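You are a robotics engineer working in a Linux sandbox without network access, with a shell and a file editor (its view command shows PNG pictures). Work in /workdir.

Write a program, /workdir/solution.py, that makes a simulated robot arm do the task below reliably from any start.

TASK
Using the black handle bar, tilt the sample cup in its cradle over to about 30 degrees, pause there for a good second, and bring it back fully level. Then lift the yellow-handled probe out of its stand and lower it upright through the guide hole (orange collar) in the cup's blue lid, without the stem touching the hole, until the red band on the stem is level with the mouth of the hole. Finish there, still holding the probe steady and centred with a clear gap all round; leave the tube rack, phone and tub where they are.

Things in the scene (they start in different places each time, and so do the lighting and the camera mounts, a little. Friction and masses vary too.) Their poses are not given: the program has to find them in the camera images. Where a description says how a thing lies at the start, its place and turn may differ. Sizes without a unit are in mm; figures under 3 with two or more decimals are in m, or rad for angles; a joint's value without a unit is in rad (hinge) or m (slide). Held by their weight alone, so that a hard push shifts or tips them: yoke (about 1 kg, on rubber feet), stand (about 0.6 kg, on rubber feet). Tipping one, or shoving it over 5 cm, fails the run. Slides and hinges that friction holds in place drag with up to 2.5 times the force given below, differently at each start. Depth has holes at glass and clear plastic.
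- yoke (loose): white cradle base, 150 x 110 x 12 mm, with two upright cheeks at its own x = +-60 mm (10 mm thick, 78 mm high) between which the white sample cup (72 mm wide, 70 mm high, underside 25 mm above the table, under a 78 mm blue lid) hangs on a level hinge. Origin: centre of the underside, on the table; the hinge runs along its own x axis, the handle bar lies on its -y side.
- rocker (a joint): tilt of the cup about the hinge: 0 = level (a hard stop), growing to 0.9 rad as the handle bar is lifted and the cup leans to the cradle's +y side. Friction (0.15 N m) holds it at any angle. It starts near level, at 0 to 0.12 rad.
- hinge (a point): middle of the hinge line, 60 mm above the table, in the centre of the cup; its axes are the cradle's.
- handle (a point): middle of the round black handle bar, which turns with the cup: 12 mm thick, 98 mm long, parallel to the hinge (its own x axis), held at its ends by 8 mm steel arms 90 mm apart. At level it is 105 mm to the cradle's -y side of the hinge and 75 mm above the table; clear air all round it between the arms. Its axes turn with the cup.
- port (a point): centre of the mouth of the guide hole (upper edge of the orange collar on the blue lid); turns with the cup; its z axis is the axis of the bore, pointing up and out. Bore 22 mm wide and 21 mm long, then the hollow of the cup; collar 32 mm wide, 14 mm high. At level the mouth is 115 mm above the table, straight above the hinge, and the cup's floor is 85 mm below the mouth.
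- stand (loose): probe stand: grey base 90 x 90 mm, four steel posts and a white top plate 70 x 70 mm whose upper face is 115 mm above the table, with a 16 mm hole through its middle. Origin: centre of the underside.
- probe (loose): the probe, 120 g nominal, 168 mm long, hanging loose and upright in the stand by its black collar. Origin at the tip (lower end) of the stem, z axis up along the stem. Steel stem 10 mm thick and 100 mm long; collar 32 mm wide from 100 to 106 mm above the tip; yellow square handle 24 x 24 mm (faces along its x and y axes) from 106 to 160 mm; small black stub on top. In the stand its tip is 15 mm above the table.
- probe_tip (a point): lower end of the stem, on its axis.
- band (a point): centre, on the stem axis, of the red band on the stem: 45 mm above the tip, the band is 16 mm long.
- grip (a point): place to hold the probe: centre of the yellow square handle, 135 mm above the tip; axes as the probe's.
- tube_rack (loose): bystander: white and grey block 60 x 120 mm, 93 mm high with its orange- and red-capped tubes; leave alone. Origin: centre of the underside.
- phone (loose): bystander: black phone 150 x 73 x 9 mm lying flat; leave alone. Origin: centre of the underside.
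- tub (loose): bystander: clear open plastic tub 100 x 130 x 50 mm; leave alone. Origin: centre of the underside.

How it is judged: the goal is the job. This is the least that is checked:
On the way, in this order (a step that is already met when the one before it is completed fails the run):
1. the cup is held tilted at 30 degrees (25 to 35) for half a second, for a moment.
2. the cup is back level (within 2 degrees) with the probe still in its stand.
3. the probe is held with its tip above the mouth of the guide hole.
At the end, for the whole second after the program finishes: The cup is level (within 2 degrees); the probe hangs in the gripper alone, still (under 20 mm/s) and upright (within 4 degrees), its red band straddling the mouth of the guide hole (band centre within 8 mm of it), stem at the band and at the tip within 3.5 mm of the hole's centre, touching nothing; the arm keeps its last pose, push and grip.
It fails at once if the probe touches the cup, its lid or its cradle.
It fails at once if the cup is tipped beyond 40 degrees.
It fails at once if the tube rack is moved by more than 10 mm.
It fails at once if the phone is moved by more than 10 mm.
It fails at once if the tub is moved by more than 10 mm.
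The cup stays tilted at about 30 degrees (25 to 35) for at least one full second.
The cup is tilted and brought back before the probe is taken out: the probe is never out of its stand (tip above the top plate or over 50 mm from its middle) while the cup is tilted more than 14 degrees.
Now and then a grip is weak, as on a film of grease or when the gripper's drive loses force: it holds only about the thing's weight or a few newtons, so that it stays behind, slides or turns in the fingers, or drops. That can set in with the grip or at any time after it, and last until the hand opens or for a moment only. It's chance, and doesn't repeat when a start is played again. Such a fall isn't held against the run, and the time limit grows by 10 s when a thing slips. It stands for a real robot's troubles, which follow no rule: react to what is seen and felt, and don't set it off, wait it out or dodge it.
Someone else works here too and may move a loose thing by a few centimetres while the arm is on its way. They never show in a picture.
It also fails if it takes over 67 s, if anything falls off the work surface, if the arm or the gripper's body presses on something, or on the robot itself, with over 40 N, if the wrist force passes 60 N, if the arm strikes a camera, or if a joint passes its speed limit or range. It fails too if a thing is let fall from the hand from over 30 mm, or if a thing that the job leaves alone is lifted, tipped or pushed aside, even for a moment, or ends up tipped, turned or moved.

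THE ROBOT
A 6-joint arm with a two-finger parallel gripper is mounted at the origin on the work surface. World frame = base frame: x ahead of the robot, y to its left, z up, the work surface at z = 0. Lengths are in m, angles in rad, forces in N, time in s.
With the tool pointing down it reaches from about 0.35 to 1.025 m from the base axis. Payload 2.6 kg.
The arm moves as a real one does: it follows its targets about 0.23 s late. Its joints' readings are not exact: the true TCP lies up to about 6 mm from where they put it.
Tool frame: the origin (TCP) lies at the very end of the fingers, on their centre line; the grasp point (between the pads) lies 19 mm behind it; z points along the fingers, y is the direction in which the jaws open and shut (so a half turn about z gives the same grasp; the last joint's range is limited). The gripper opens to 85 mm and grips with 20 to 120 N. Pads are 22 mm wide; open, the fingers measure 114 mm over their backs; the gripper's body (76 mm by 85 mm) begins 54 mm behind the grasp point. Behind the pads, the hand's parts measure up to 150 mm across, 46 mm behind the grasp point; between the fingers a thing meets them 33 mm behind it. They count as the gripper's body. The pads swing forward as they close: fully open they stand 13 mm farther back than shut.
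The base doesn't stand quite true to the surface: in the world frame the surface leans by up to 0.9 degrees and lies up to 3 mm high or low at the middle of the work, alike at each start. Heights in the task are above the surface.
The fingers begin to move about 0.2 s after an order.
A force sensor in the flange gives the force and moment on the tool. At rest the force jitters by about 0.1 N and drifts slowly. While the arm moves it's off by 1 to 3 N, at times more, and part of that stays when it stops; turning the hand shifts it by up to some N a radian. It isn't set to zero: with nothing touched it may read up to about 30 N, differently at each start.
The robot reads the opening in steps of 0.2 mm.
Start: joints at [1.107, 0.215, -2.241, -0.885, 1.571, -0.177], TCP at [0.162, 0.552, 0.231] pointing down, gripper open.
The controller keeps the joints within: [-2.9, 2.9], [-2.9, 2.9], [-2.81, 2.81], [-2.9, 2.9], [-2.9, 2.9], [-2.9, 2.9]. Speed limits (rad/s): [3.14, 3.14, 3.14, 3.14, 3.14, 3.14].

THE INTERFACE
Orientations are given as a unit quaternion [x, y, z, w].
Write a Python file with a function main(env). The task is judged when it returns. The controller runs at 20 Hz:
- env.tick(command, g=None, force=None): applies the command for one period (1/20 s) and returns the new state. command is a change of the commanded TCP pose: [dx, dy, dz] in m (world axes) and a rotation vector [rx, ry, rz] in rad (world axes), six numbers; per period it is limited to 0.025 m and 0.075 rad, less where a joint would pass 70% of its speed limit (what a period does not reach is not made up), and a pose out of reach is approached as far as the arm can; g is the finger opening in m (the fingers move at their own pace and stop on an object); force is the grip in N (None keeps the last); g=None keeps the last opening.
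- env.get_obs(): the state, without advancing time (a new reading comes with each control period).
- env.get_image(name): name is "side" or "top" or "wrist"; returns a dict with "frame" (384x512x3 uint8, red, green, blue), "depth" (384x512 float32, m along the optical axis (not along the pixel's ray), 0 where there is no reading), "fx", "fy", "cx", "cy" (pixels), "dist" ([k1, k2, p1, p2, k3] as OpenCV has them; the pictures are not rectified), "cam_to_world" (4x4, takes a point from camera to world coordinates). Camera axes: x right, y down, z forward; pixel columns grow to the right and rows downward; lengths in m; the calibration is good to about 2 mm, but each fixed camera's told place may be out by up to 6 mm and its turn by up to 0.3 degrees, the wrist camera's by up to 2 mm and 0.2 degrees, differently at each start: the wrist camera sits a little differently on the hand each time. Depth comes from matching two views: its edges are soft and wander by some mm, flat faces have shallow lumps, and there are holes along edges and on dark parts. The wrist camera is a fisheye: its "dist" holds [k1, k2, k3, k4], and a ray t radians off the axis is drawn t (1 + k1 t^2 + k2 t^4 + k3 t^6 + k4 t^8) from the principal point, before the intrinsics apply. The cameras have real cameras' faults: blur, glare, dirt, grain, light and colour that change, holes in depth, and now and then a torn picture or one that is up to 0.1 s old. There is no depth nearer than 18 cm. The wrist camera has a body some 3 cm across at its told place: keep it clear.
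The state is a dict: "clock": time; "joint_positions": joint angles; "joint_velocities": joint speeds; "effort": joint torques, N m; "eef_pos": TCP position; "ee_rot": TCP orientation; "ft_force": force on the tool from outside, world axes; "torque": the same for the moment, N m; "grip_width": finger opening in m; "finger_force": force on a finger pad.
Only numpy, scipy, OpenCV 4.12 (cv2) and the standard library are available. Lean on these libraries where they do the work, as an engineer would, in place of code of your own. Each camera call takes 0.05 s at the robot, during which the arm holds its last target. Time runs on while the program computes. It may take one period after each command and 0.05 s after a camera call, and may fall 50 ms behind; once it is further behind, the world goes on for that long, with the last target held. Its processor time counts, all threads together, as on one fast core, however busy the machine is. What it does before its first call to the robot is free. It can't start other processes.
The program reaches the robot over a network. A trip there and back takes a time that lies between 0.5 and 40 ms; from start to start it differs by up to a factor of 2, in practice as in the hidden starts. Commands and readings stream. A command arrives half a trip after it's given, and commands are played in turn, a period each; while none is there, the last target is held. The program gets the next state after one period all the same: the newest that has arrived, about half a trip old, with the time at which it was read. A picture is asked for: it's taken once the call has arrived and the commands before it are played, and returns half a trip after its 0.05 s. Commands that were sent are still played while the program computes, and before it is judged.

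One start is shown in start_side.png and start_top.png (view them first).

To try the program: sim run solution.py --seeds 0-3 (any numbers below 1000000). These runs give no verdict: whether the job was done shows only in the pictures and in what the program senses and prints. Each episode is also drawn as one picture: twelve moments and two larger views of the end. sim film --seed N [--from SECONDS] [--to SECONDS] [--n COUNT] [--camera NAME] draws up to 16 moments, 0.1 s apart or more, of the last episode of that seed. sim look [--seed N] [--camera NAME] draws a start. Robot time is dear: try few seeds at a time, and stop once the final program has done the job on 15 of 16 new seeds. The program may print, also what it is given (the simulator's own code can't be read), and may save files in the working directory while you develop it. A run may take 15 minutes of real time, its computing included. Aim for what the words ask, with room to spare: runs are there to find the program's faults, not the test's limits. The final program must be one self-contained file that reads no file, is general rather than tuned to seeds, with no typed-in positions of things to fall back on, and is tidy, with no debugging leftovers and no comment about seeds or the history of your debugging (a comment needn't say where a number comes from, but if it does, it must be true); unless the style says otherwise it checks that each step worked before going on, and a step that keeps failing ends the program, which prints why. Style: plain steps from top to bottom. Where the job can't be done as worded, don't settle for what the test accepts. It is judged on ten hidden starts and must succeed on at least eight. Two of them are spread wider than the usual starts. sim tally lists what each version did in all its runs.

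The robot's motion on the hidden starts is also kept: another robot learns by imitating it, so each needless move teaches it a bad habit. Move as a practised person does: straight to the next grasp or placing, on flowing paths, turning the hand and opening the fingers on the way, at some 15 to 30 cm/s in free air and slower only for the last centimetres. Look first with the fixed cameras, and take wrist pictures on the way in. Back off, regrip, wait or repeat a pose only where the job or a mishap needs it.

View /workdir/start_side.png

View /workdir/start_top.png

```bash
cd /workdir; ls -la; sim --help; sim run --help; sim look --help; nproc; python3 -V; python3 -c "import matplotlib"
```

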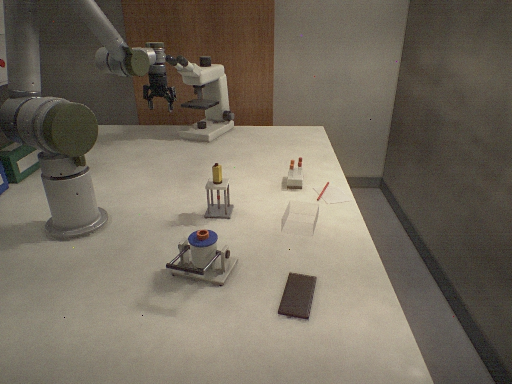

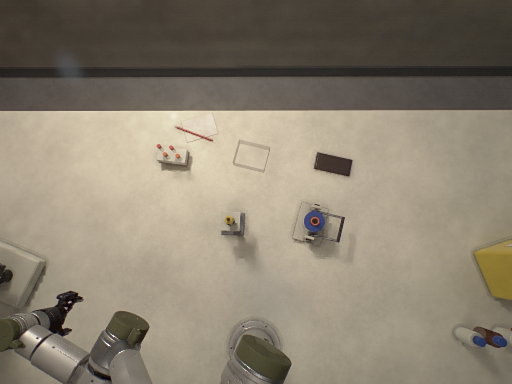

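```text
total 556
drwxr-xr-x  3 agent agent   4096 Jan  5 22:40 .
drwxr-xr-x 23 root  root    4096 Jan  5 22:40 ..
drwxr-xr-x  2 agent agent   4096 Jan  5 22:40 pics
-rw-r--r--  1 agent agent 330134 Jan  1  1970 start_side.png
-rw-r--r--  1 agent agent 224018 Jan  1  1970 start_top.png
usage: sim [-h] {run,look,film,tally} ...

positional arguments:
  {run,look,film,tally}

options:
  -h, --help            show this help message and exit
usage: sim run [-h] [--seeds SEEDS] [--film] program

positional arguments:
  program

options:
  -h, --help     show this help message and exit
  --seeds SEEDS
  --film
usage: sim look [-h] [--seed SEED] [--camera CAMERA]

options:
  -h, --help       show this help message and exit
  --seed SEED
  --camera CAMERA
4
Python 3.13.15
Traceback (most recent call last):
  File "<string>", line 1, in <module>
    import matplotlib
ModuleNotFoundError: No module named 'matplotlib'
```

```bash
cd /workdir; ls pics; mkdir -p dev; cat > dev/grab.py <<'E'
import numpy as np, pickle, time
def main(env):
    o=env.get_obs(); print(o)
    d={'obs':o}
    for n in ['top','side','wrist']:
        d[n]=env.get_image(n)
        print(n,{k:(np.round(v,4).tolist()) for k,v in d[n].items() if k not in('frame','depth')})
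    print(env.get_obs()['clock'])
    pickle.dump(d,open('dev/start_%d.pkl'%(time.time()*1000%1e8),'wb'))
E
sim run dev/grab.py --seeds 0-5; ls dev pics
```

```text
seed 0: ran (1.56 s)
  peaks (forces smoothed over 0.04 s; joint_speed as a share of its limit): {'wrist_N': 0.05, 'joint_speed': 0.0}
  printed:
    {'clock': 0.0, 'joint_positions': array([ 1.10741169,  0.21502821, -2.24662546, -0.88062012,  1.57077891,
           -0.17750619]), 'joint_velocities': array([-1.04995723e-04,  4.90551432e-05, -1.49043312e-03, -5.17895136e-04,
           -9.35221868e-04,  5.32365463e-05]), 'effort': array([ 2.64489813e-01, -5.69422007e+01,  2.15059755e+01, -6.49277643e+00,
            8.22997591e-03,  8.13623020e-03]), 'eef_pos': array([0.16031398, 0.54799941, 0.22757093]), 'ee_rot': array([ 0.80061435,  0.59915813, -0.00457131,  0.00230286]), 'ft_force': array([  5.60464179,  10.22207176, -17.08688153]), 'torque': array([ 0.27236512, -0.3386294 , -0.1127122 ]), 'finger_force': 0.0, 'grip_width': 0.08547}
    top {'fx': 305.52, 'fy': 305.52, 'cx': 260.46, 'cy': 193.34, 'dist': [0.0, 0.0, 0.0, 0.0, 0.0], 'cam_to_world': [[-0.0252, -0.9747, 0.2219, 0.3322], [-0.9997, 0.0256, -0.0007, -0.0337], [-0.005, -0.2218, -0.9751, 1.2233], [0.0, 0.0, 0.0, 1.0]]}
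    side {'fx': 370.9653, 'fy': 371.0987, 'cx': 257.036, 'cy': 191.5747, 'dist': [0.0087, -0.0566, -0.0004, 0.0001, 0.0376], 'cam_to_world': [[0.9991, 0.034, -0.0253, 0.6167], [0.0378, -0.4454, 0.8945, -1.0516], [0.0191, -0.8947, -0.4463, 0.6186], [0.0, 0.0, 0.0, 1.0]]}
    wrist {'fx': 335.44, 'fy': 335.2, 'cx': 255.5, 'cy': 191.5, 'dist': [-0.012, 0.0, 0.0, 0.0], 'cam_to_world': [[0.9595, -0.2684, -0.086, 0.1952], [-0.2818, -0.9155, -0.2871, 0.617], [-0.0017, 0.2997, -0.954, 0.3698], [0.0, 0.0, 0.0, 1.0]]}
    0.2417
seed 1: ran (1.52 s)
  peaks (forces smoothed over 0.04 s; joint_speed as a share of its limit): {'wrist_N': 0.05, 'joint_speed': 0.0}
  printed:
    {'clock': 0.0, 'joint_positions': array([ 1.10741442,  0.21503071, -2.24662926, -0.88062284,  1.57077968,
           -0.17749897]), 'joint_velocities': array([-0.00077499,  0.00052136, -0.00134753, -0.00015498,  0.00092917,
            0.00089862]), 'effort': array([ 2.68891906e-01, -5.69688202e+01,  2.15160226e+01, -6.48976175e+00,
            3.06620638e-02,  1.89201549e-02]), 'eef_pos': array([0.1603116 , 0.54799849, 0.22756838]), 'ee_rot': array([ 0.80061569,  0.59915632, -0.00457307,  0.00230334]), 'ft_force': array([  1.37027076, -10.13717726,  -4.41666483]), 'torque': array([-0.11222698,  0.03473222, -0.10651365]), 'finger_force': 0.0, 'grip_width': 0.08547}
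    top {'fx': 305.52, 'fy': 305.52, 'cx': 260.46, 'cy': 193.34, 'dist': [0.0, 0.0, 0.0, 0.0, 0.0], 'cam_to_world': [[-0.0396, -0.9725, 0.2296, 0.3145], [-0.9991, 0.0414, 0.0031, -0.0232], [-0.0126, -0.2293, -0.9733, 1.2442], [0.0, 0.0, 0.0, 1.0]]}
    side {'fx': 370.9653, 'fy': 371.0987, 'cx': 257.036, 'cy': 191.5747, 'dist': [0.0087, -0.0566, -0.0004, 0.0001, 0.0376], 'cam_to_world': [[0.9997, -0.0029, -0.0262, 0.6161], [0.022, -0.4595, 0.8879, -1.0373], [-0.0146, -0.8882, -0.4593, 0.6331], [0.0, 0.0, 0.0, 1.0]]}
    wrist {'fx': 335.44, 'fy': 335.2, 'cx': 255.5, 'cy': 191.5, 'dist': [-0.012, 0.0, 0.0, 0.0], 'cam_to_world': [[0.9595, -0.2684, -0.086, 0.1952], [-0.2818, -0.9155, -0.2871, 0.617], [-0.0017, 0.2997, -0.954, 0.3698], [0.0, 0.0, 0.0, 1.0]]}
    0.2167
seed 2: ran (1.55 s)
  peaks (forces smoothed over 0.04 s; joint_speed as a share of its limit): {'wrist_N': 0.05, 'joint_speed': 0.0}
  printed:
    {'clock': 0.0, 'joint_positions': array([ 1.10741809,  0.2150308 , -2.24662751, -0.88062038,  1.57077671,
           -0.17749678]), 'joint_velocities': array([-8.95812849e-04, -8.35575459e-05,  9.59362068e-05,  2.34909596e-04,
            4.59705652e-04, -6.59177739e-04]), 'effort': array([ 2.64562738e-01, -5.69867140e+01,  2.15051822e+01, -6.49318111e+00,
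            1.00719513e-02, -1.46063812e-02]), 'eef_pos': array([0.16031036, 0.54799906, 0.22756857]), 'ee_rot': array([ 0.80061524,  0.59915692, -0.00457276,  0.00230486]), 'ft_force': array([ -0.42396222,  -3.54045547, -14.76786897]), 'torque': array([ 0.1078806 ,  0.20963659, -0.05263218]), 'finger_force': 0.0, 'grip_width': 0.08547}
    top {'fx': 305.52, 'fy': 305.52, 'cx': 260.46, 'cy': 193.34, 'dist': [0.0, 0.0, 0.0, 0.0, 0.0], 'cam_to_world': [[-0.1027, -0.9689, 0.2251, 0.3258], [-0.9947, 0.1003, -0.0222, -0.0063], [-0.0011, -0.2262, -0.9741, 1.2497], [0.0, 0.0, 0.0, 1.0]]}
    side {'fx': 370.9653, 'fy': 371.0987, 'cx': 257.036, 'cy': 191.5747, 'dist': [0.0087, -0.0566, -0.0004, 0.0001, 0.0376], 'cam_to_world': [[0.9993, 0.0339, -0.0136, 0.6121], [0.0283, -0.4808, 0.8764, -1.0335], [0.0232, -0.8762, -0.4814, 0.6548], [0.0, 0.0, 0.0, 1.0]]}
    wrist {'fx': 335.44, 'fy': 335.2, 'cx': 255.5, 'cy': 191.5, 'dist': [-0.012, 0.0, 0.0, 0.0], 'cam_to_world': [[0.9595, -0.2684, -0.086, 0.1952], [-0.2818, -0.9155, -0.2871, 0.617], [-0.0017, 0.2997, -0.954, 0.3698], [0.0, 0.0, 0.0, 1.0]]}
    0.2333
seed 3: ran (1.55 s)
  peaks (forces smoothed over 0.04 s; joint_speed as a share of its limit): {'wrist_N': 0.05, 'joint_speed': 0.0}
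  printed:
    {'clock': 0.0, 'joint_positions': array([ 1.10741545,  0.21503031, -2.24663023, -0.88062069,  1.57078335,
           -0.17750041]), 'joint_velocities': array([-0.00105537,  0.00083465, -0.00041415,  0.00042777, -0.00031876,
           -0.00043165]), 'effort': array([ 2.47572449e-01, -5.70167775e+01,  2.15006089e+01, -6.47040669e+00,
            1.96512274e-02, -2.89483283e-03]), 'eef_pos': array([0.16030981, 0.54799815, 0.22756765]), 'ee_rot': array([ 0.80061495,  0.5991573 , -0.00457511,  0.00230231]), 'ft_force': array([4.9441082 , 0.24914467, 0.98718159]), 'torque': array([ 0.00629142, -0.06698909, -0.03124209]), 'finger_force': 0.0, 'grip_width': 0.08547}
    top {'fx': 305.52, 'fy': 305.52, 'cx': 260.46, 'cy': 193.34, 'dist': [0.0, 0.0, 0.0, 0.0, 0.0], 'cam_to_world': [[0.0231, -0.9804, 0.1954, 0.3389], [-0.9997, -0.021, 0.0126, -0.0231], [-0.0082, -0.1957, -0.9806, 1.2507], [0.0, 0.0, 0.0, 1.0]]}
    side {'fx': 370.9653, 'fy': 371.0987, 'cx': 257.036, 'cy': 191.5747, 'dist': [0.0087, -0.0566, -0.0004, 0.0001, 0.0376], 'cam_to_world': [[0.9993, 0.0318, -0.0197, 0.5962], [0.0319, -0.4506, 0.8922, -1.0278], [0.0195, -0.8922, -0.4513, 0.6192], [0.0, 0.0, 0.0, 1.0]]}
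    wrist {'fx': 335.44, 'fy': 335.2, 'cx': 255.5, 'cy': 191.5, 'dist': [-0.012, 0.0, 0.0, 0.0], 'cam_to_world': [[0.9595, -0.2684, -0.086, 0.1952], [-0.2818, -0.9155, -0.2871, 0.617], [-0.0017, 0.2997, -0.954, 0.3698], [0.0, 0.0, 0.0, 1.0]]}
    0.2333
seed 4: ran (1.57 s)
  peaks (forces smoothed over 0.04 s; joint_speed as a share of its limit): {'wrist_N': 0.05, 'joint_speed': 0.0}
  printed:
    {'clock': 0.0, 'joint_positions': array([ 1.10741506,  0.21503082, -2.24662828, -0.8806185 ,  1.57078025,
           -0.1775006 ]), 'joint_velocities': array([-0.00069538,  0.00057999, -0.00079576, -0.00054713, -0.00057454,
            0.0002837 ]), 'effort': array([ 2.61022520e-01, -5.70024645e+01,  2.15005180e+01, -6.48513097e+00,
           -8.08244887e-03, -1.10922474e-02]), 'eef_pos': array([0.16031089, 0.54799817, 0.22756777]), 'ee_rot': array([ 0.800615  ,  0.59915722, -0.00457475,  0.00230387]), 'ft_force': array([-12.60986592,  -1.29939082,  -3.67362427]), 'torque': array([ 0.00295252,  0.39415786, -0.14146554]), 'finger_force': 0.0, 'grip_width': 0.08547}
    top {'fx': 305.52, 'fy': 305.52, 'cx': 260.46, 'cy': 193.34, 'dist': [0.0, 0.0, 0.0, 0.0, 0.0], 'cam_to_world': [[0.086, -0.9693, 0.2302, 0.3155], [-0.9963, -0.0842, 0.0177, -0.0363], [0.0023, -0.2309, -0.973, 1.2476], [0.0, 0.0, 0.0, 1.0]]}
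    side {'fx': 370.9653, 'fy': 371.0987, 'cx': 257.036, 'cy': 191.5747, 'dist': [0.0087, -0.0566, -0.0004, 0.0001, 0.0376], 'cam_to_world': [[0.997, 0.0457, -0.0629, 0.6316], [0.0769, -0.4551, 0.8871, -1.0645], [0.0119, -0.8893, -0.4572, 0.6477], [0.0, 0.0, 0.0, 1.0]]}
    wrist {'fx': 335.44, 'fy': 335.2, 'cx': 255.5, 'cy': 191.5, 'dist': [-0.012, 0.0, 0.0, 0.0], 'cam_to_world': [[0.9595, -0.2684, -0.086, 0.1952], [-0.2818, -0.9155, -0.2871, 0.617], [-0.0017, 0.2997, -0.954, 0.3698], [0.0, 0.0, 0.0, 1.0]]}
    0.25
seed 5: ran (1.53 s)
  peaks (forces smoothed over 0.04 s; joint_speed as a share of its limit): {'wrist_N': 0.05, 'joint_speed': 0.0}
  printed:
    {'clock': 0.0, 'joint_positions': array([ 1.10741565,  0.21502793, -2.24662899, -0.88062485,  1.57078077,
           -0.17750403]), 'joint_velocities': array([-3.26216583e-04,  1.37308565e-03, -9.92532412e-04, -9.79409550e-04,
            1.71244199e-04,  3.80030548e-05]), 'effort': array([ 2.63030467e-01, -5.70396699e+01,  2.14801854e+01, -6.47577460e+00,
           -1.35308213e-02,  9.46712075e-03]), 'eef_pos': array([0.16031109, 0.54799961, 0.22757053]), 'ee_rot': array([ 0.80061382,  0.59915884, -0.00457106,  0.00230171]), 'ft_force': array([  2.11032816, -11.93994564,  -2.41736028]), 'torque': array([-0.69601859, -0.22446965,  0.49548312]), 'finger_force': 0.0, 'grip_width': 0.08547}
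    top {'fx': 305.52, 'fy': 305.52, 'cx': 260.46, 'cy': 193.34, 'dist': [0.0, 0.0, 0.0, 0.0, 0.0], 'cam_to_world': [[-0.1058, -0.9702, 0.2181, 0.3245], [-0.9944, 0.1047, -0.0168, -0.0114], [-0.0065, -0.2186, -0.9758, 1.2354], [0.0, 0.0, 0.0, 1.0]]}
    side {'fx': 370.9653, 'fy': 371.0987, 'cx': 257.036, 'cy': 191.5747, 'dist': [0.0087, -0.0566, -0.0004, 0.0001, 0.0376], 'cam_to_world': [[0.9998, -0.0028, -0.0214, 0.599], [0.0179, -0.4455, 0.8951, -1.0407], [-0.012, -0.8953, -0.4453, 0.6384], [0.0, 0.0, 0.0, 1.0]]}
    wrist {'fx': 335.44, 'fy': 335.2, 'cx': 255.5, 'cy': 191.5, 'dist': [-0.012, 0.0, 0.0, 0.0], 'cam_to_world': [[0.9595, -0.2684, -0.086, 0.1952], [-0.2818, -0.9155, -0.2871, 0.617], [-0.0017, 0.2997, -0.954, 0.3698], [0.0, 0.0, 0.0, 1.0]]}
    0.225
6 run
dev:
grab.py
start_13652718.pkl
start_13652740.pkl
start_13652763.pkl
start_13652778.pkl
start_13655616.pkl
start_13655653.pkl

pics:
```

```bash
cd /workdir; cat > dev/v.py <<'E'
import pickle,glob,cv2,numpy as np
D=[pickle.load(open(f,'rb')) for f in sorted(glob.glob('dev/start_*.pkl'))]
for n in ['top','side']:
    im=np.vstack([np.hstack([d[n]['frame'] for d in D[i:i+3]]) for i in (0,3)])
    cv2.imwrite(f'dev/{n}.png',im[...,::-1])
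d=D[0]
def dep(x): return cv2.applyColorMap(np.clip(x/1.6*255,0,255).astype('u1'),cv2.COLORMAP_TURBO)
cv2.imwrite('dev/w.png',np.vstack([np.hstack([d[n]['frame'][...,::-1] for n in ['top','side','wrist']]),np.hstack([dep(d[n]['depth']) for n in ['top','side','wrist']])]))
E
python3 dev/v.py
```

View /workdir/dev/top.png

View /workdir/dev/side.png

View /workdir/dev/w.png

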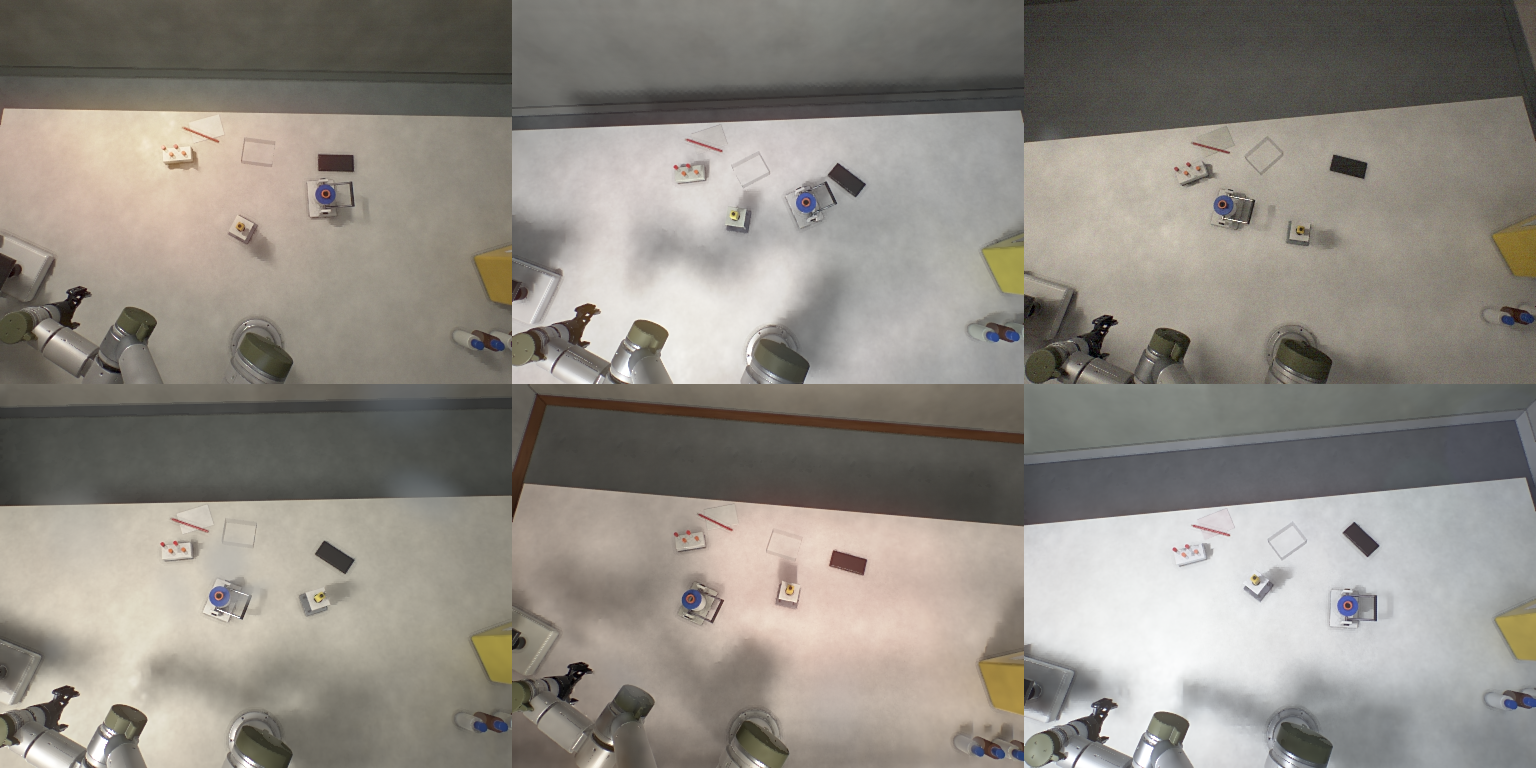

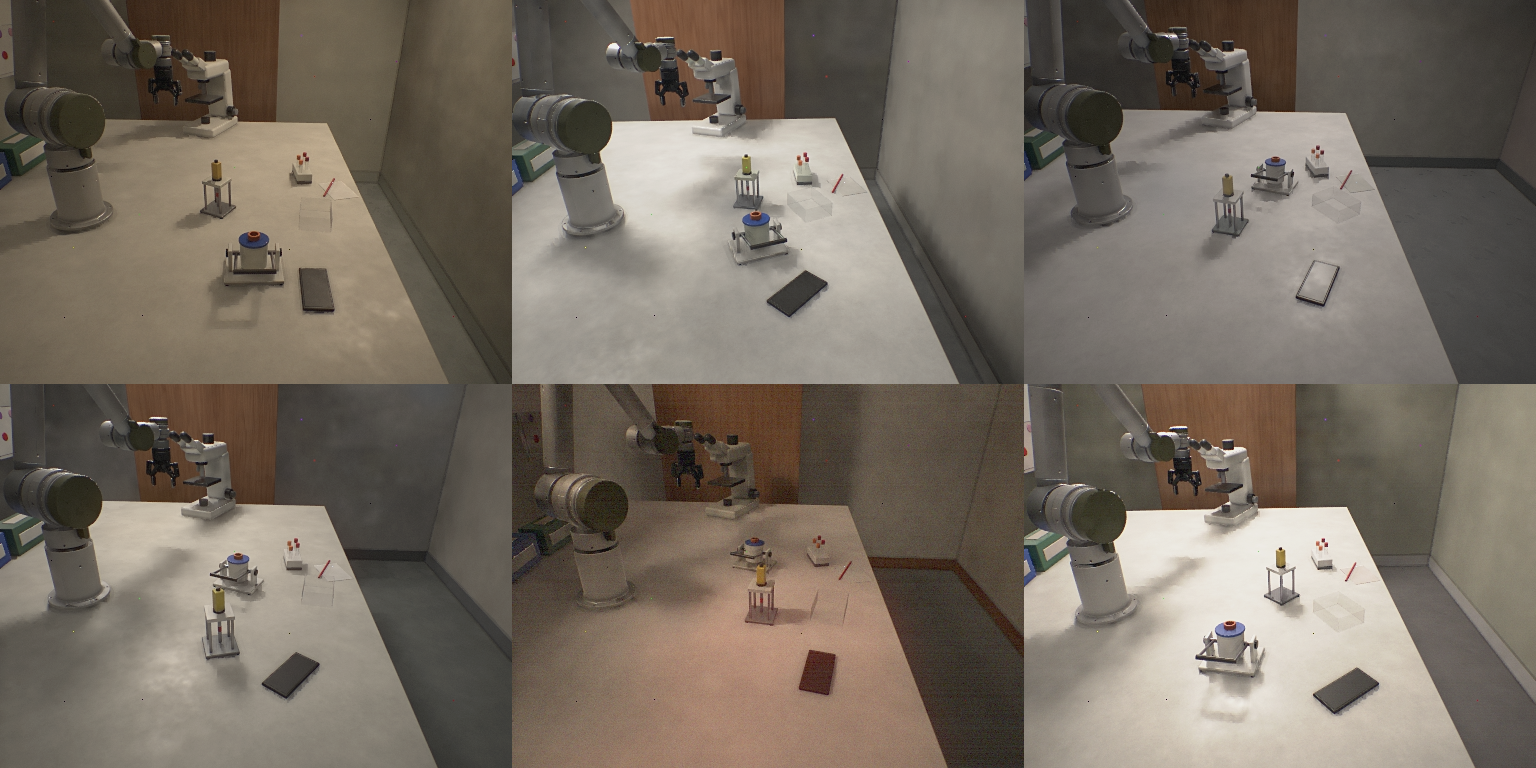

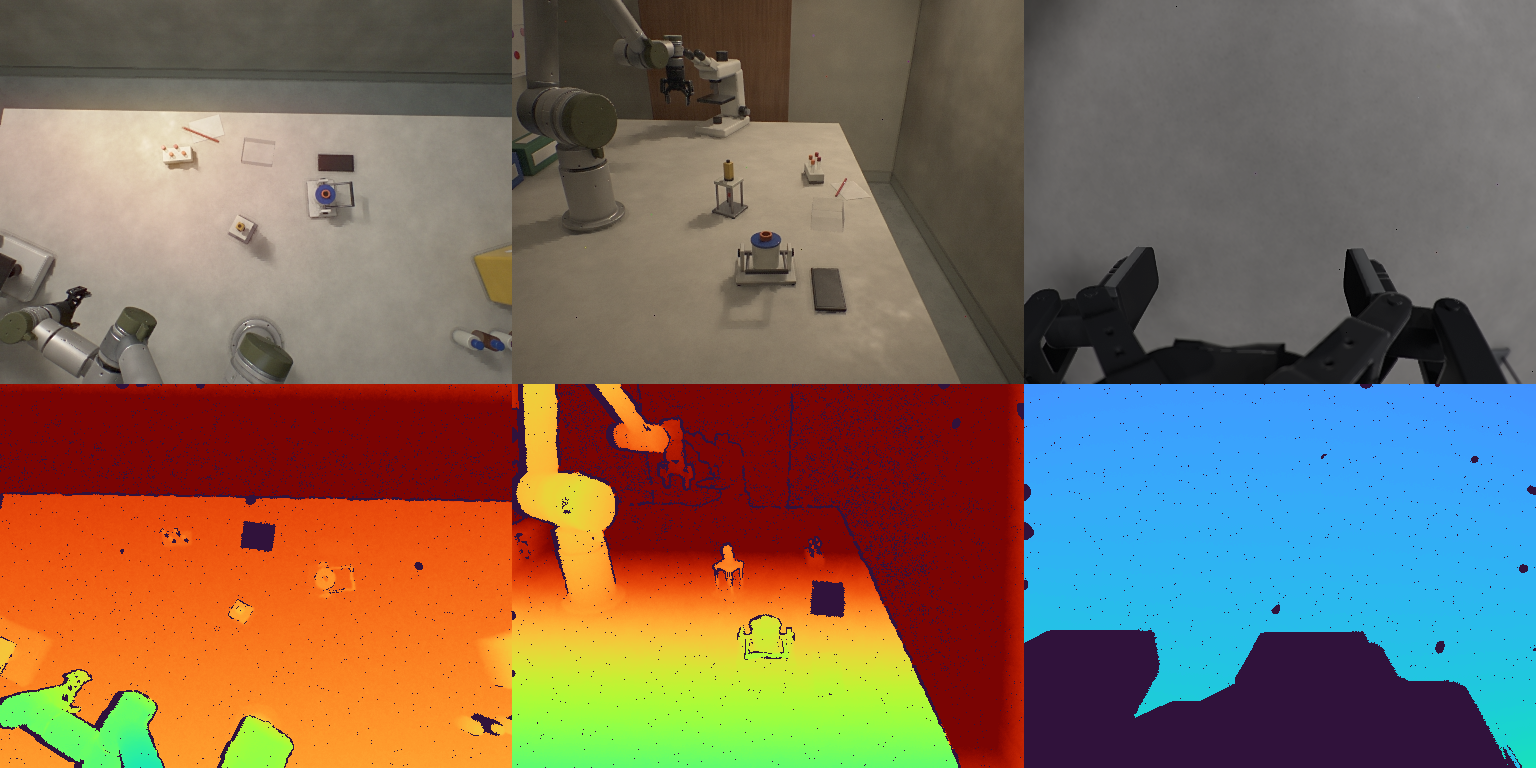

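```bash
cd /workdir; cat > dev/v.py <<'E'
import pickle,glob,cv2,numpy as np
D=[pickle.load(open(f,'rb')) for f in sorted(glob.glob('dev/start_*.pkl'))]
T=[(325,194),(294,203),(199,205),(219,212),(180,215),(323,221)]
S=[(253,240),(244,219),(251,163),(238,175),(241,158),(206,245)]
P=[(241,228),(222,214),(276,230),(319,213),(277,205),(232,195)]
def c(im,p,r=32): return cv2.resize(im[p[1]-r:p[1]+r,p[0]-r:p[0]+r,::-1],(256,256),interpolation=cv2.INTER_CUBIC)
cv2.imwrite('dev/w.png',np.vstack([np.hstack([c(d['top']['frame'],p,36) for d,p in zip(D,T)]),np.hstack([c(d['side']['frame'],(p[0],p[1]+15),40) for d,p in zip(D,S)]),np.hstack([c(d['top']['frame'],p,20) for d,p in zip(D,P)]),np.hstack([c(d['wrist']['frame'],(125,265),32) for d in D])]))
for d in D:
  for n in ['top','side','wrist']:
    i=d[n]; v,u=np.mgrid[0:384:4,0:512:4]; z=i['depth'][v,u]
    K=np.array([[i['fx'],0,i['cx']],[0,i['fy'],i['cy']],[0,0,1]]);uv=np.stack([u,v],-1).reshape(-1,1,2).astype(float)
    x=(cv2.fisheye.undistortPoints if n=='wrist' else cv2.undistortPoints)(uv,K,np.array(i['dist']))[:,0]
    M=np.array(i['cam_to_world']);p=(np.c_[x,np.ones(len(x))]*z.reshape(-1,1))@M[:3,:3].T+M[:3,3]
    m=(abs(p[:,2])<.03)&(z.ravel()>0)
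    if n!='wrist': m&=(abs(p[:,0]-.55)<.3)&(abs(p[:,1])<.45)
    p=p[m];A=np.c_[p[:,0]-.55,p[:,1],np.ones(len(p))];k=np.ones(len(p),bool)
    for _ in range(4):
        s=np.linalg.lstsq(A[k],p[k,2],rcond=None)[0];r=p[:,2]-A@s;k=abs(r)<2.5*r[k].std()
    print(n,np.round(s*1000,1),round(r[k].std()*1000,2),end=' | ')
  print()
E
python3 dev/v.py
```

View /workdir/dev/w.png

```text
top [11.8 -1.3  2.9] 4.04 | side [12.  -2.1 -9.4] 1.93 | wrist [14.7  8.5  1.4] 0.8 | 
top [ 9.5  7.8 -6.5] 4.08 | side [ 7.8  2.5 -4.2] 1.85 | wrist [15.6  8.5  1. ] 0.81 | 
top [13.3  3.6  3.3] 3.96 | side [15.3  4.8 -2.4] 1.96 | wrist [18.2  8.8  0.9] 0.81 | 
top [ 9.4  3.8 -1.4] 3.96 | side [ 6.9  5.1 -0.9] 1.83 | wrist [13.5  9.4  1.2] 0.81 | 
top [ 8.5  2.8 -4.6] 3.92 | side [ 7.6  5.2 -2. ] 1.93 | wrist [15.6  8.5 -0.3] 0.79 | 
top [10.5  2.1 -4.4] 3.9 | side [12.5  4.4  3.1] 2.04 | wrist [16.9  9.2  0.8] 0.81 |
```

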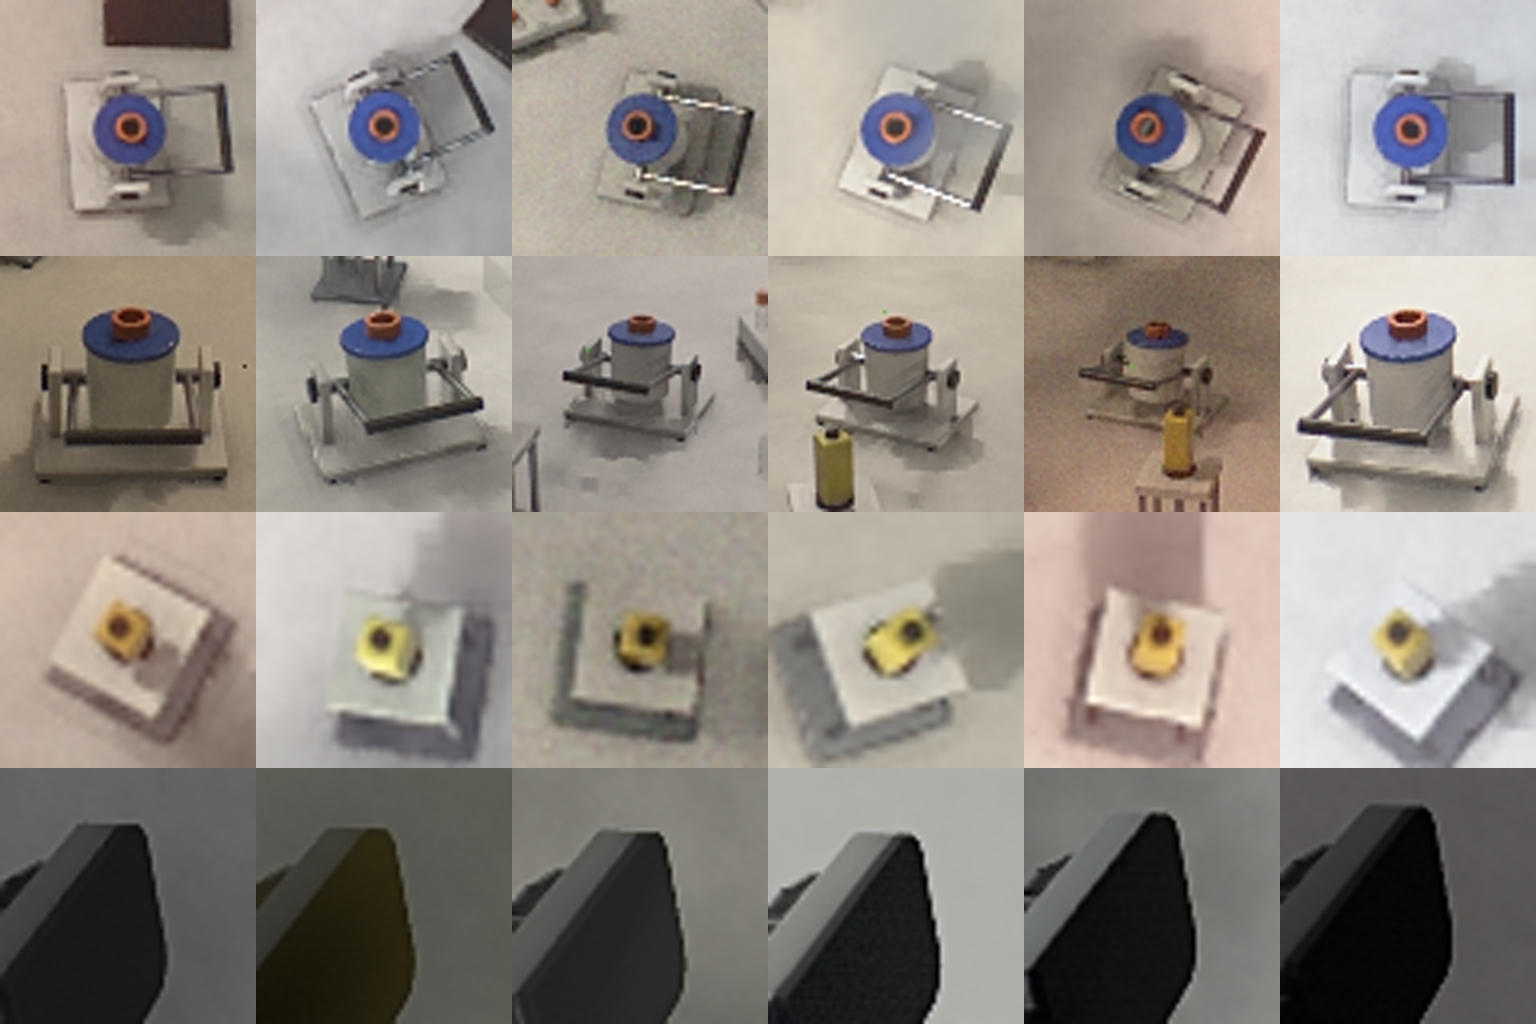

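```bash
cd /workdir; cat > dev/lib0.py <<'E'
import cv2
import numpy as np
from scipy.spatial.transform import Rotation as Rot
cv2.setNumThreads(1)
class Picture:
    def __init__(s, raw, fisheye):
        s.rgb=raw['frame']; s.depth=raw['depth']; s.fisheye=fisheye
        s.K=np.array([[raw['fx'],0,raw['cx']],[0,raw['fy'],raw['cy']],[0,0,1.]]); s.dist=np.array(raw['dist'],float)
        M=np.array(raw['cam_to_world']); s.R,s.eye=M[:3,:3],M[:3,3]
    def rays(s,px):
        f=cv2.fisheye.undistortPoints if s.fisheye else cv2.undistortPoints
        x=f(np.asarray(px,float).reshape(-1,1,2),s.K,s.dist)[:,0]
        return np.c_[x,np.ones(len(x))]@s.R.T
    def project(s,p):
        c=(np.reshape(p,(-1,3))-s.eye)@s.R
        f=cv2.fisheye.projectPoints if s.fisheye else cv2.projectPoints
        return f(c[:,None],np.zeros(3),np.zeros(3),s.K,s.dist)[0].reshape(np.shape(p)[:-1]+(2,))
    def points(s,px):
        z=s.depth[px[:,1],px[:,0]]
        return (s.eye+s.rays(px)*z[:,None])[z>0]
    def colours(s):
        f=cv2.GaussianBlur(s.rgb,(0,0),.7).astype('f4'); w=np.median(f[140:330:4,130:380:4].reshape(-1,3),0); f/=w
        r,g,b=cv2.split(f); t=r+g+b+.3
        return (b-np.maximum(r,g))/t,(np.minimum(r,g)-b)/t,(r-np.maximum(g,b))/t,t
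def blobs(pic,mask,h):
    n,lab,st,cen=cv2.connectedComponentsWithStats(mask.astype('u1'));out=[]
    for i in range(1,n):
        if st[i,4]<10: continue
        px=np.argwhere(lab==i)[:,::-1]; p=pic.points(px)
        r=pic.rays(cen[i])[0]; t=(h-pic.eye[2])/r[2]; c=pic.eye+t*r
        out.append((c,st[i,4]*(t/pic.K[0,0])**2*1e6,np.median(p[:,2]) if len(p) else np.nan))
    return out
def coarse(top,side,verbose=False):
    b,y,o,t=top.colours()
    B=blobs(top,b>.08,.1);Y=blobs(top,y>.08,.16)
    if verbose:
        for l in B,Y: print([(np.round(c,3).tolist(),int(a),round(z,3)) for c,a,z in l])
    ok=lambda c:.3<c[0] and np.hypot(*c[:2])<1 and abs(c[1])<.6
    lid=max([x for x in B if ok(x[0])],key=lambda x:x[1])[0]; pr=max([x for x in Y if ok(x[0]) and not x[2]<.1],key=lambda x:x[1])[0]
    sc=[];ya=np.radians(np.arange(-180,180,2))
    for a in ya:
        R=Rot.from_euler('z',a).as_matrix()
        P=np.array([[[x,yy,-.02] for x in np.linspace(-.045,.045,15)] for yy in np.arange(-.125,-.084,.002)])@R.T+lid
        v=np.log(cv2.remap(t,top.project(P).astype('f4'),None,1))
        sc.append(np.percentile(np.minimum(v[:-12],v[12:])-v[6:-6],30,axis=1).max())
    return lid,ya[np.argmax(sc)],pr,max(sc)
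E
cat > dev/t.py <<'E'
from lib0 import *
import pickle,glob
for f in sorted(glob.glob('dev/start_*.pkl')):
    d=pickle.load(open(f,'rb'));print(coarse(Picture(d['top'],0),Picture(d['side'],0),1))
E
python3 dev/t.py
cat dev/lib0.py > dev/col.py; cat >> dev/col.py <<'E'
import pickle,time
def main(env):
    D={'top':env.get_image('top'),'side':env.get_image('side'),'w':[],'log':[]}
    lid,yaw,pr,_=coarse(Picture(D['top'],0),Picture(D['side'],0))
    o=env.get_obs(); S={'p':o['eef_pos'].copy(),'R':Rot.from_quat(o['ee_rot'])}
    def go(p,yaw,g,tag,v=.25):
        R=Rot.from_euler('z',yaw)*Rot.from_euler('x',np.pi); dp=np.array(p)-S['p']; dr=(R*S['R'].inv()).as_rotvec()
        n=int(max(np.linalg.norm(dp)/v,np.linalg.norm(dr)/.7,.5)*20); s=np.linspace(0,1,n+1); s=np.diff(s*s*(3-2*s))
        for k in list(s)+[0]*14:
            S['p']=S['p']+dp*k; o=env.tick(np.r_[dp,dr]*k,g=g); D['log'].append((S['p'],o))
        S['R']=R; D['w'].append((tag,env.get_image('wrist'),env.get_obs()))
        print(tag,np.round((o['eef_pos']-p)*1e3,2),np.round((Rot.from_quat(o['ee_rot'])*R.inv()).as_rotvec(degrees=True),2),np.round(o['ft_force'],2),o['grip_width'])
    bar=lid[:2]+.105*np.array([np.sin(yaw),-np.cos(yaw)])
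    for z in (.26,.2,.15,.11): go([*bar,z],yaw,.05,'bar')
    go([*bar,.26],yaw,.05,'bar')
    for z in (.26,.22,.195): go([*pr[:2],z],0,.06,'probe')
    go([*pr[:2],.26],0,.06,'probe')
    for z in (.27,.24): go([*lid[:2],z],0,.024,'port')
    pickle.dump(D,open('dev/col_%d.pkl'%(D['top']['cam_to_world'][2][3]*1e4),'wb'))
E
sim run dev/col.py --seeds 1-4
```

```text
[([0.571, -0.256, 0.1], 3392, np.float64(0.102)), ([0.05, -0.774, 0.1], 1197, np.float64(0.11)), ([0.05, -0.843, 0.1], 1340, np.float64(0.11))]
[([0.436, 0.061, 0.16], 457, np.float64(0.171)), ([0.29, -0.826, 0.16], 18319, np.float64(0.086)), ([0.099, 0.636, 0.16], 364, np.float64(0.372))]
(array([ 0.57095231, -0.25581616,  0.1       ]), np.float64(0.03490658503988659), array([0.43581497, 0.06134803, 0.16      ]), np.float32(0.6577928))
[([0.544, -0.145, 0.1], 3583, np.float64(0.091)), ([0.048, -0.823, 0.1], 1299, np.float64(0.094)), ([0.048, -0.755, 0.1], 1181, np.float64(0.094))]
[([0.497, 0.122, 0.16], 722, np.float64(0.163)), ([0.28, -0.811, 0.16], 18434, np.float64(0.084)), ([0.197, 0.616, 0.16], 898, np.float64(0.305)), ([0.145, 0.445, 0.16], 122, np.float64(0.486)), ([0.146, 0.419, 0.16], 111, np.float64(0.455)), ([0.146, 0.635, 0.16], 133, np.float64(0.323)), ([0.128, 0.374, 0.16], 110, np.float64(0.437)), ([0.113, 0.358, 0.16], 174, np.float64(0.454))]
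(array([ 0.54442891, -0.14458722,  0.1       ]), np.float64(0.3490658503988659), array([0.49699626, 0.12224903, 0.16      ]), np.float32(0.577377))
[([0.569, 0.205, 0.1], 3241, np.float64(0.105)), ([0.057, -0.836, 0.1], 1294, np.float64(0.106)), ([0.056, -0.767, 0.1], 1116, np.float64(0.106)), ([0.188, 0.639, 0.1], 123, np.float64(0.295))]
[([0.294, -0.827, 0.16], 20568, np.float64(0.096)), ([0.441, -0.072, 0.16], 596, np.float64(0.177)), ([0.128, 0.349, 0.16], 109, np.float64(0.453)), ([0.085, 0.357, 0.16], 117, np.float64(0.514)), ([0.026, -0.062, 0.16], 116, np.float64(0.371)), ([0.098, 0.759, 0.16], 264, np.float64(0.505)), ([0.067, 0.375, 0.16], 212, np.float64(0.524)), ([0.005, -0.111, 0.16], 136, np.float64(0.369))]
(array([0.56939906, 0.20455471, 0.1       ]), np.float64(-0.3141592653589793), array([ 0.44075162, -0.07247869,  0.16      ]), np.float32(0.46788615))
[([0.52, 0.121, 0.1], 3267, np.float64(0.098)), ([0.052, -0.834, 0.1], 1328, np.float64(0.104)), ([0.052, -0.765, 0.1], 1156, np.float64(0.103))]
[([0.499, -0.238, 0.16], 716, np.float64(0.166)), ([0.289, -0.818, 0.16], 18175, np.float64(0.086))]
(array([0.51971101, 0.12120748, 0.1       ]), np.float64(-0.3839724354387525), array([ 0.49883076, -0.23840346,  0.16      ]), np.float32(0.3748075))
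[([0.476, 0.283, 0.1], 3224, np.float64(0.095)), ([0.042, -0.766, 0.1], 951, np.float64(0.099)), ([0.043, -0.833, 0.1], 1181, np.float64(0.102)), ([0.043, -0.902, 0.1], 1051, np.float64(0.101))]
[([1.264, 0.82, 0.16], 1036, np.float64(-0.678)), ([1.262, 0.456, 0.16], 1450, np.float64(-0.685)), ([1.256, 0.019, 0.16], 1831, np.float64(-0.688)), ([1.254, -0.367, 0.16], 810, np.float64(-0.684)), ([1.255, -0.421, 0.16], 240, np.float64(-0.699)), ([1.254, -0.756, 0.16], 1142, np.float64(-0.68)), ([1.254, -0.854, 0.16], 170, np.float64(-0.673)), ([0.534, -0.082, 0.16], 670, np.float64(0.162)), ([0.27, -0.831, 0.16], 21331, np.float64(0.104))]
(array([0.47584809, 0.2832119 , 0.1       ]), np.float64(-0.3141592653589793), array([ 0.53400087, -0.08168592,  0.16      ]), np.float32(0.6430702))
[([0.446, -0.252, 0.1], 3652, np.float64(0.093)), ([0.048, -0.83, 0.1], 1303, np.float64(0.099)), ([0.047, -0.763, 0.1], 1167, np.float64(0.099))]
[([0.569, 0.079, 0.16], 337, np.float64(0.165)), ([0.281, -0.816, 0.16], 16749, np.float64(0.085))]
(array([ 0.446337  , -0.25247134,  0.1       ]), np.float64(-0.13962634015954636), array([0.56867403, 0.07872307, 0.16      ]), np.float32(0.5631927))
seed 1: ran (20.12 s)
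  peaks (forces smoothed over 0.04 s; joint_speed as a share of its limit): {'wrist_N': 2.26, 'joint_speed': 0.31}
  printed:
    bar [1.75 3.92 3.77] [ 0.1  -0.58  0.03] [-2.6  -9.83 -5.05] 0.04995
    bar [2.01 3.62 4.26] [ 0.08 -0.61  0.01] [ -2.42 -10.59  -4.  ] 0.04995
    bar [1.84 3.42 4.14] [ 0.08 -0.61 -0.01] [-1.06 -9.7  -4.13] 0.04995
    bar [1.82 3.43 4.07] [ 0.09 -0.6  -0.01] [ -1.39 -10.2   -4.04] 0.04995
    bar [1.27 3.76 2.31] [ 0.15 -0.49 -0.01] [-1.5  -9.9  -4.46] 0.04995
    probe [2.06 3.44 5.35] [-0.06 -0.75 -0.03] [ -2.68 -10.35  -5.07] 0.05994
    probe [1.91 3.73 4.06] [-0.1  -0.61  0.01] [-2.91 -9.85 -3.85] 0.05994
    probe [1.87 3.73 3.95] [-0.1  -0.6   0.01] [-3.09 -9.61 -4.11] 0.05994
    probe [1.47 3.58 2.98] [-0.13 -0.52  0.01] [ -3.26 -10.29  -5.35] 0.05994
    port [1.78 4.23 3.87] [-0.12 -0.58  0.04] [-2.61 -9.4  -4.41] 0.02405
    port [1.87 3.66 3.99] [-0.11 -0.6   0.01] [ -2.96 -10.06  -4.25] 0.02405
seed 2: ran (18.42 s)
  peaks (forces smoothed over 0.04 s; joint_speed as a share of its limit): {'wrist_N': 1.97, 'joint_speed': 0.39}; upsets: ['yoke was moved 19 mm at 5.1 s']
  printed:
    bar [1.59 4.04 3.75] [-0.27 -0.53  0.04] [ -1.83  -4.49 -15.02] 0.04995
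    bar [2.08 3.79 4.28] [-0.27 -0.56  0.01] [ -1.26  -4.19 -13.8 ] 0.04995
    bar [2.   3.6  4.16] [-0.27 -0.56 -0.01] [ -2.54  -4.53 -14.02] 0.04995
    bar [1.97 3.6  4.09] [-0.28 -0.55 -0.01] [ -1.99  -4.29 -14.48] 0.04995
    bar [1.18 3.46 2.22] [-0.31 -0.41 -0.01] [ -2.18  -4.38 -15.41] 0.04995
    probe [2.2  3.9  4.14] [-0.15 -0.61  0.  ] [ -1.75  -4.89 -15.36] 0.05994
    probe [1.86 3.71 4.07] [-0.12 -0.6   0.01] [ -1.66  -5.08 -14.4 ] 0.05994
    probe [1.9  3.63 3.97] [-0.09 -0.61 -0.01] [ -1.61  -4.78 -14.81] 0.05994
    probe [1.44 3.81 2.89] [-0.05 -0.52 -0.01] [ -1.18  -4.62 -15.77] 0.05994
    port [1.74 3.26 3.85] [-0.09 -0.59 -0.02] [ -2.17  -4.65 -14.55] 0.02405
    port [1.87 3.74 4.  ] [-0.1  -0.6   0.01] [ -1.92  -5.02 -15.11] 0.02405
seed 3: ran (21.2 s)
  peaks (forces smoothed over 0.04 s; joint_speed as a share of its limit): {'wrist_N': 2.42, 'joint_speed': 0.32}; upsets: ['yoke was moved 25 mm at 3.1 s']
  printed:
    bar [1.76 3.91 3.77] [-0.09 -0.58  0.03] [ 4.33 -0.83  0.39] 0.04995
    bar [1.96 3.58 4.28] [-0.11 -0.61  0.01] [ 5.18 -0.84  0.07] 0.04995
    bar [1.92 3.64 4.16] [-0.1  -0.61  0.01] [ 4.67 -1.89  0.63] 0.04995
    bar [1.77 3.44 4.08] [-0.1  -0.6  -0.01] [ 5.09 -1.02 -0.07] 0.04995
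    bar [1.28 3.82 2.24] [-0.02 -0.51 -0.01] [ 4.94 -1.3   0.09] 0.04995
    probe [2.08 3.45 4.54] [-0.09 -0.69 -0.03] [ 4.79 -1.49  0.24] 0.05994
    probe [1.85 3.74 4.02] [-0.1  -0.6   0.01] [ 4.88 -1.26  0.71] 0.05994
    probe [1.88 3.74 3.97] [-0.1  -0.61  0.01] [ 4.47 -1.64 -0.07] 0.05994
    probe [1.37 3.64 2.88] [-0.13 -0.5   0.01] [ 4.97 -1.85  0.25] 0.05994
    port [1.74 4.14 3.85] [-0.12 -0.58  0.03] [ 5.8  -2.18  0.24] 0.02405
    port [1.85 3.64 4.  ] [-0.12 -0.6   0.  ] [ 5.26 -1.6   0.45] 0.02405
seed 4: ran (19.07 s)
  peaks (forces smoothed over 0.04 s; joint_speed as a share of its limit): {'wrist_N': 2.02, 'joint_speed': 0.48}
  printed:
    bar [1.58 3.97 3.74] [-0.27 -0.53  0.04] [-11.65   3.13  -3.32] 0.04995
    bar [2.12 3.84 4.31] [-0.27 -0.56  0.01] [-11.19   2.52  -3.31] 0.04995
    bar [2.13 3.46 4.18] [-0.27 -0.56 -0.03] [-11.09   3.23  -3.39] 0.04995
    bar [2.1  3.45 4.11] [-0.27 -0.56 -0.03] [-10.33   2.3   -3.38] 0.04995
    bar [1.18 3.17 2.09] [-0.33 -0.4  -0.03] [-11.63   3.41  -3.85] 0.04995
    probe [1.42 4.3  3.68] [-0.11 -0.52  0.02] [-12.13   3.12  -3.71] 0.05994
    probe [1.97 3.63 4.14] [-0.12 -0.61  0.  ] [-12.26   2.88  -3.42] 0.05994
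    probe [1.9  3.81 3.96] [-0.08 -0.61  0.01] [-11.89   2.37  -3.27] 0.05994
    probe [1.49 3.81 2.93] [-0.05 -0.53 -0.01] [-11.69   2.28  -3.68] 0.05994
    port [1.85 3.27 3.76] [-0.09 -0.58 -0.02] [-12.65   1.34  -4.03] 0.02405
    port [1.87 3.76 4.01] [-0.09 -0.6   0.01] [-11.07   2.98  -3.5 ] 0.02405
seed 1 drawn, picture: /workdir/pics/film_10_1.png
seed 2 drawn, picture: /workdir/pics/film_10_2.png
seed 3 drawn, picture: /workdir/pics/film_10_3.png
seed 4 drawn, picture: /workdir/pics/film_10_4.png
4 run
```

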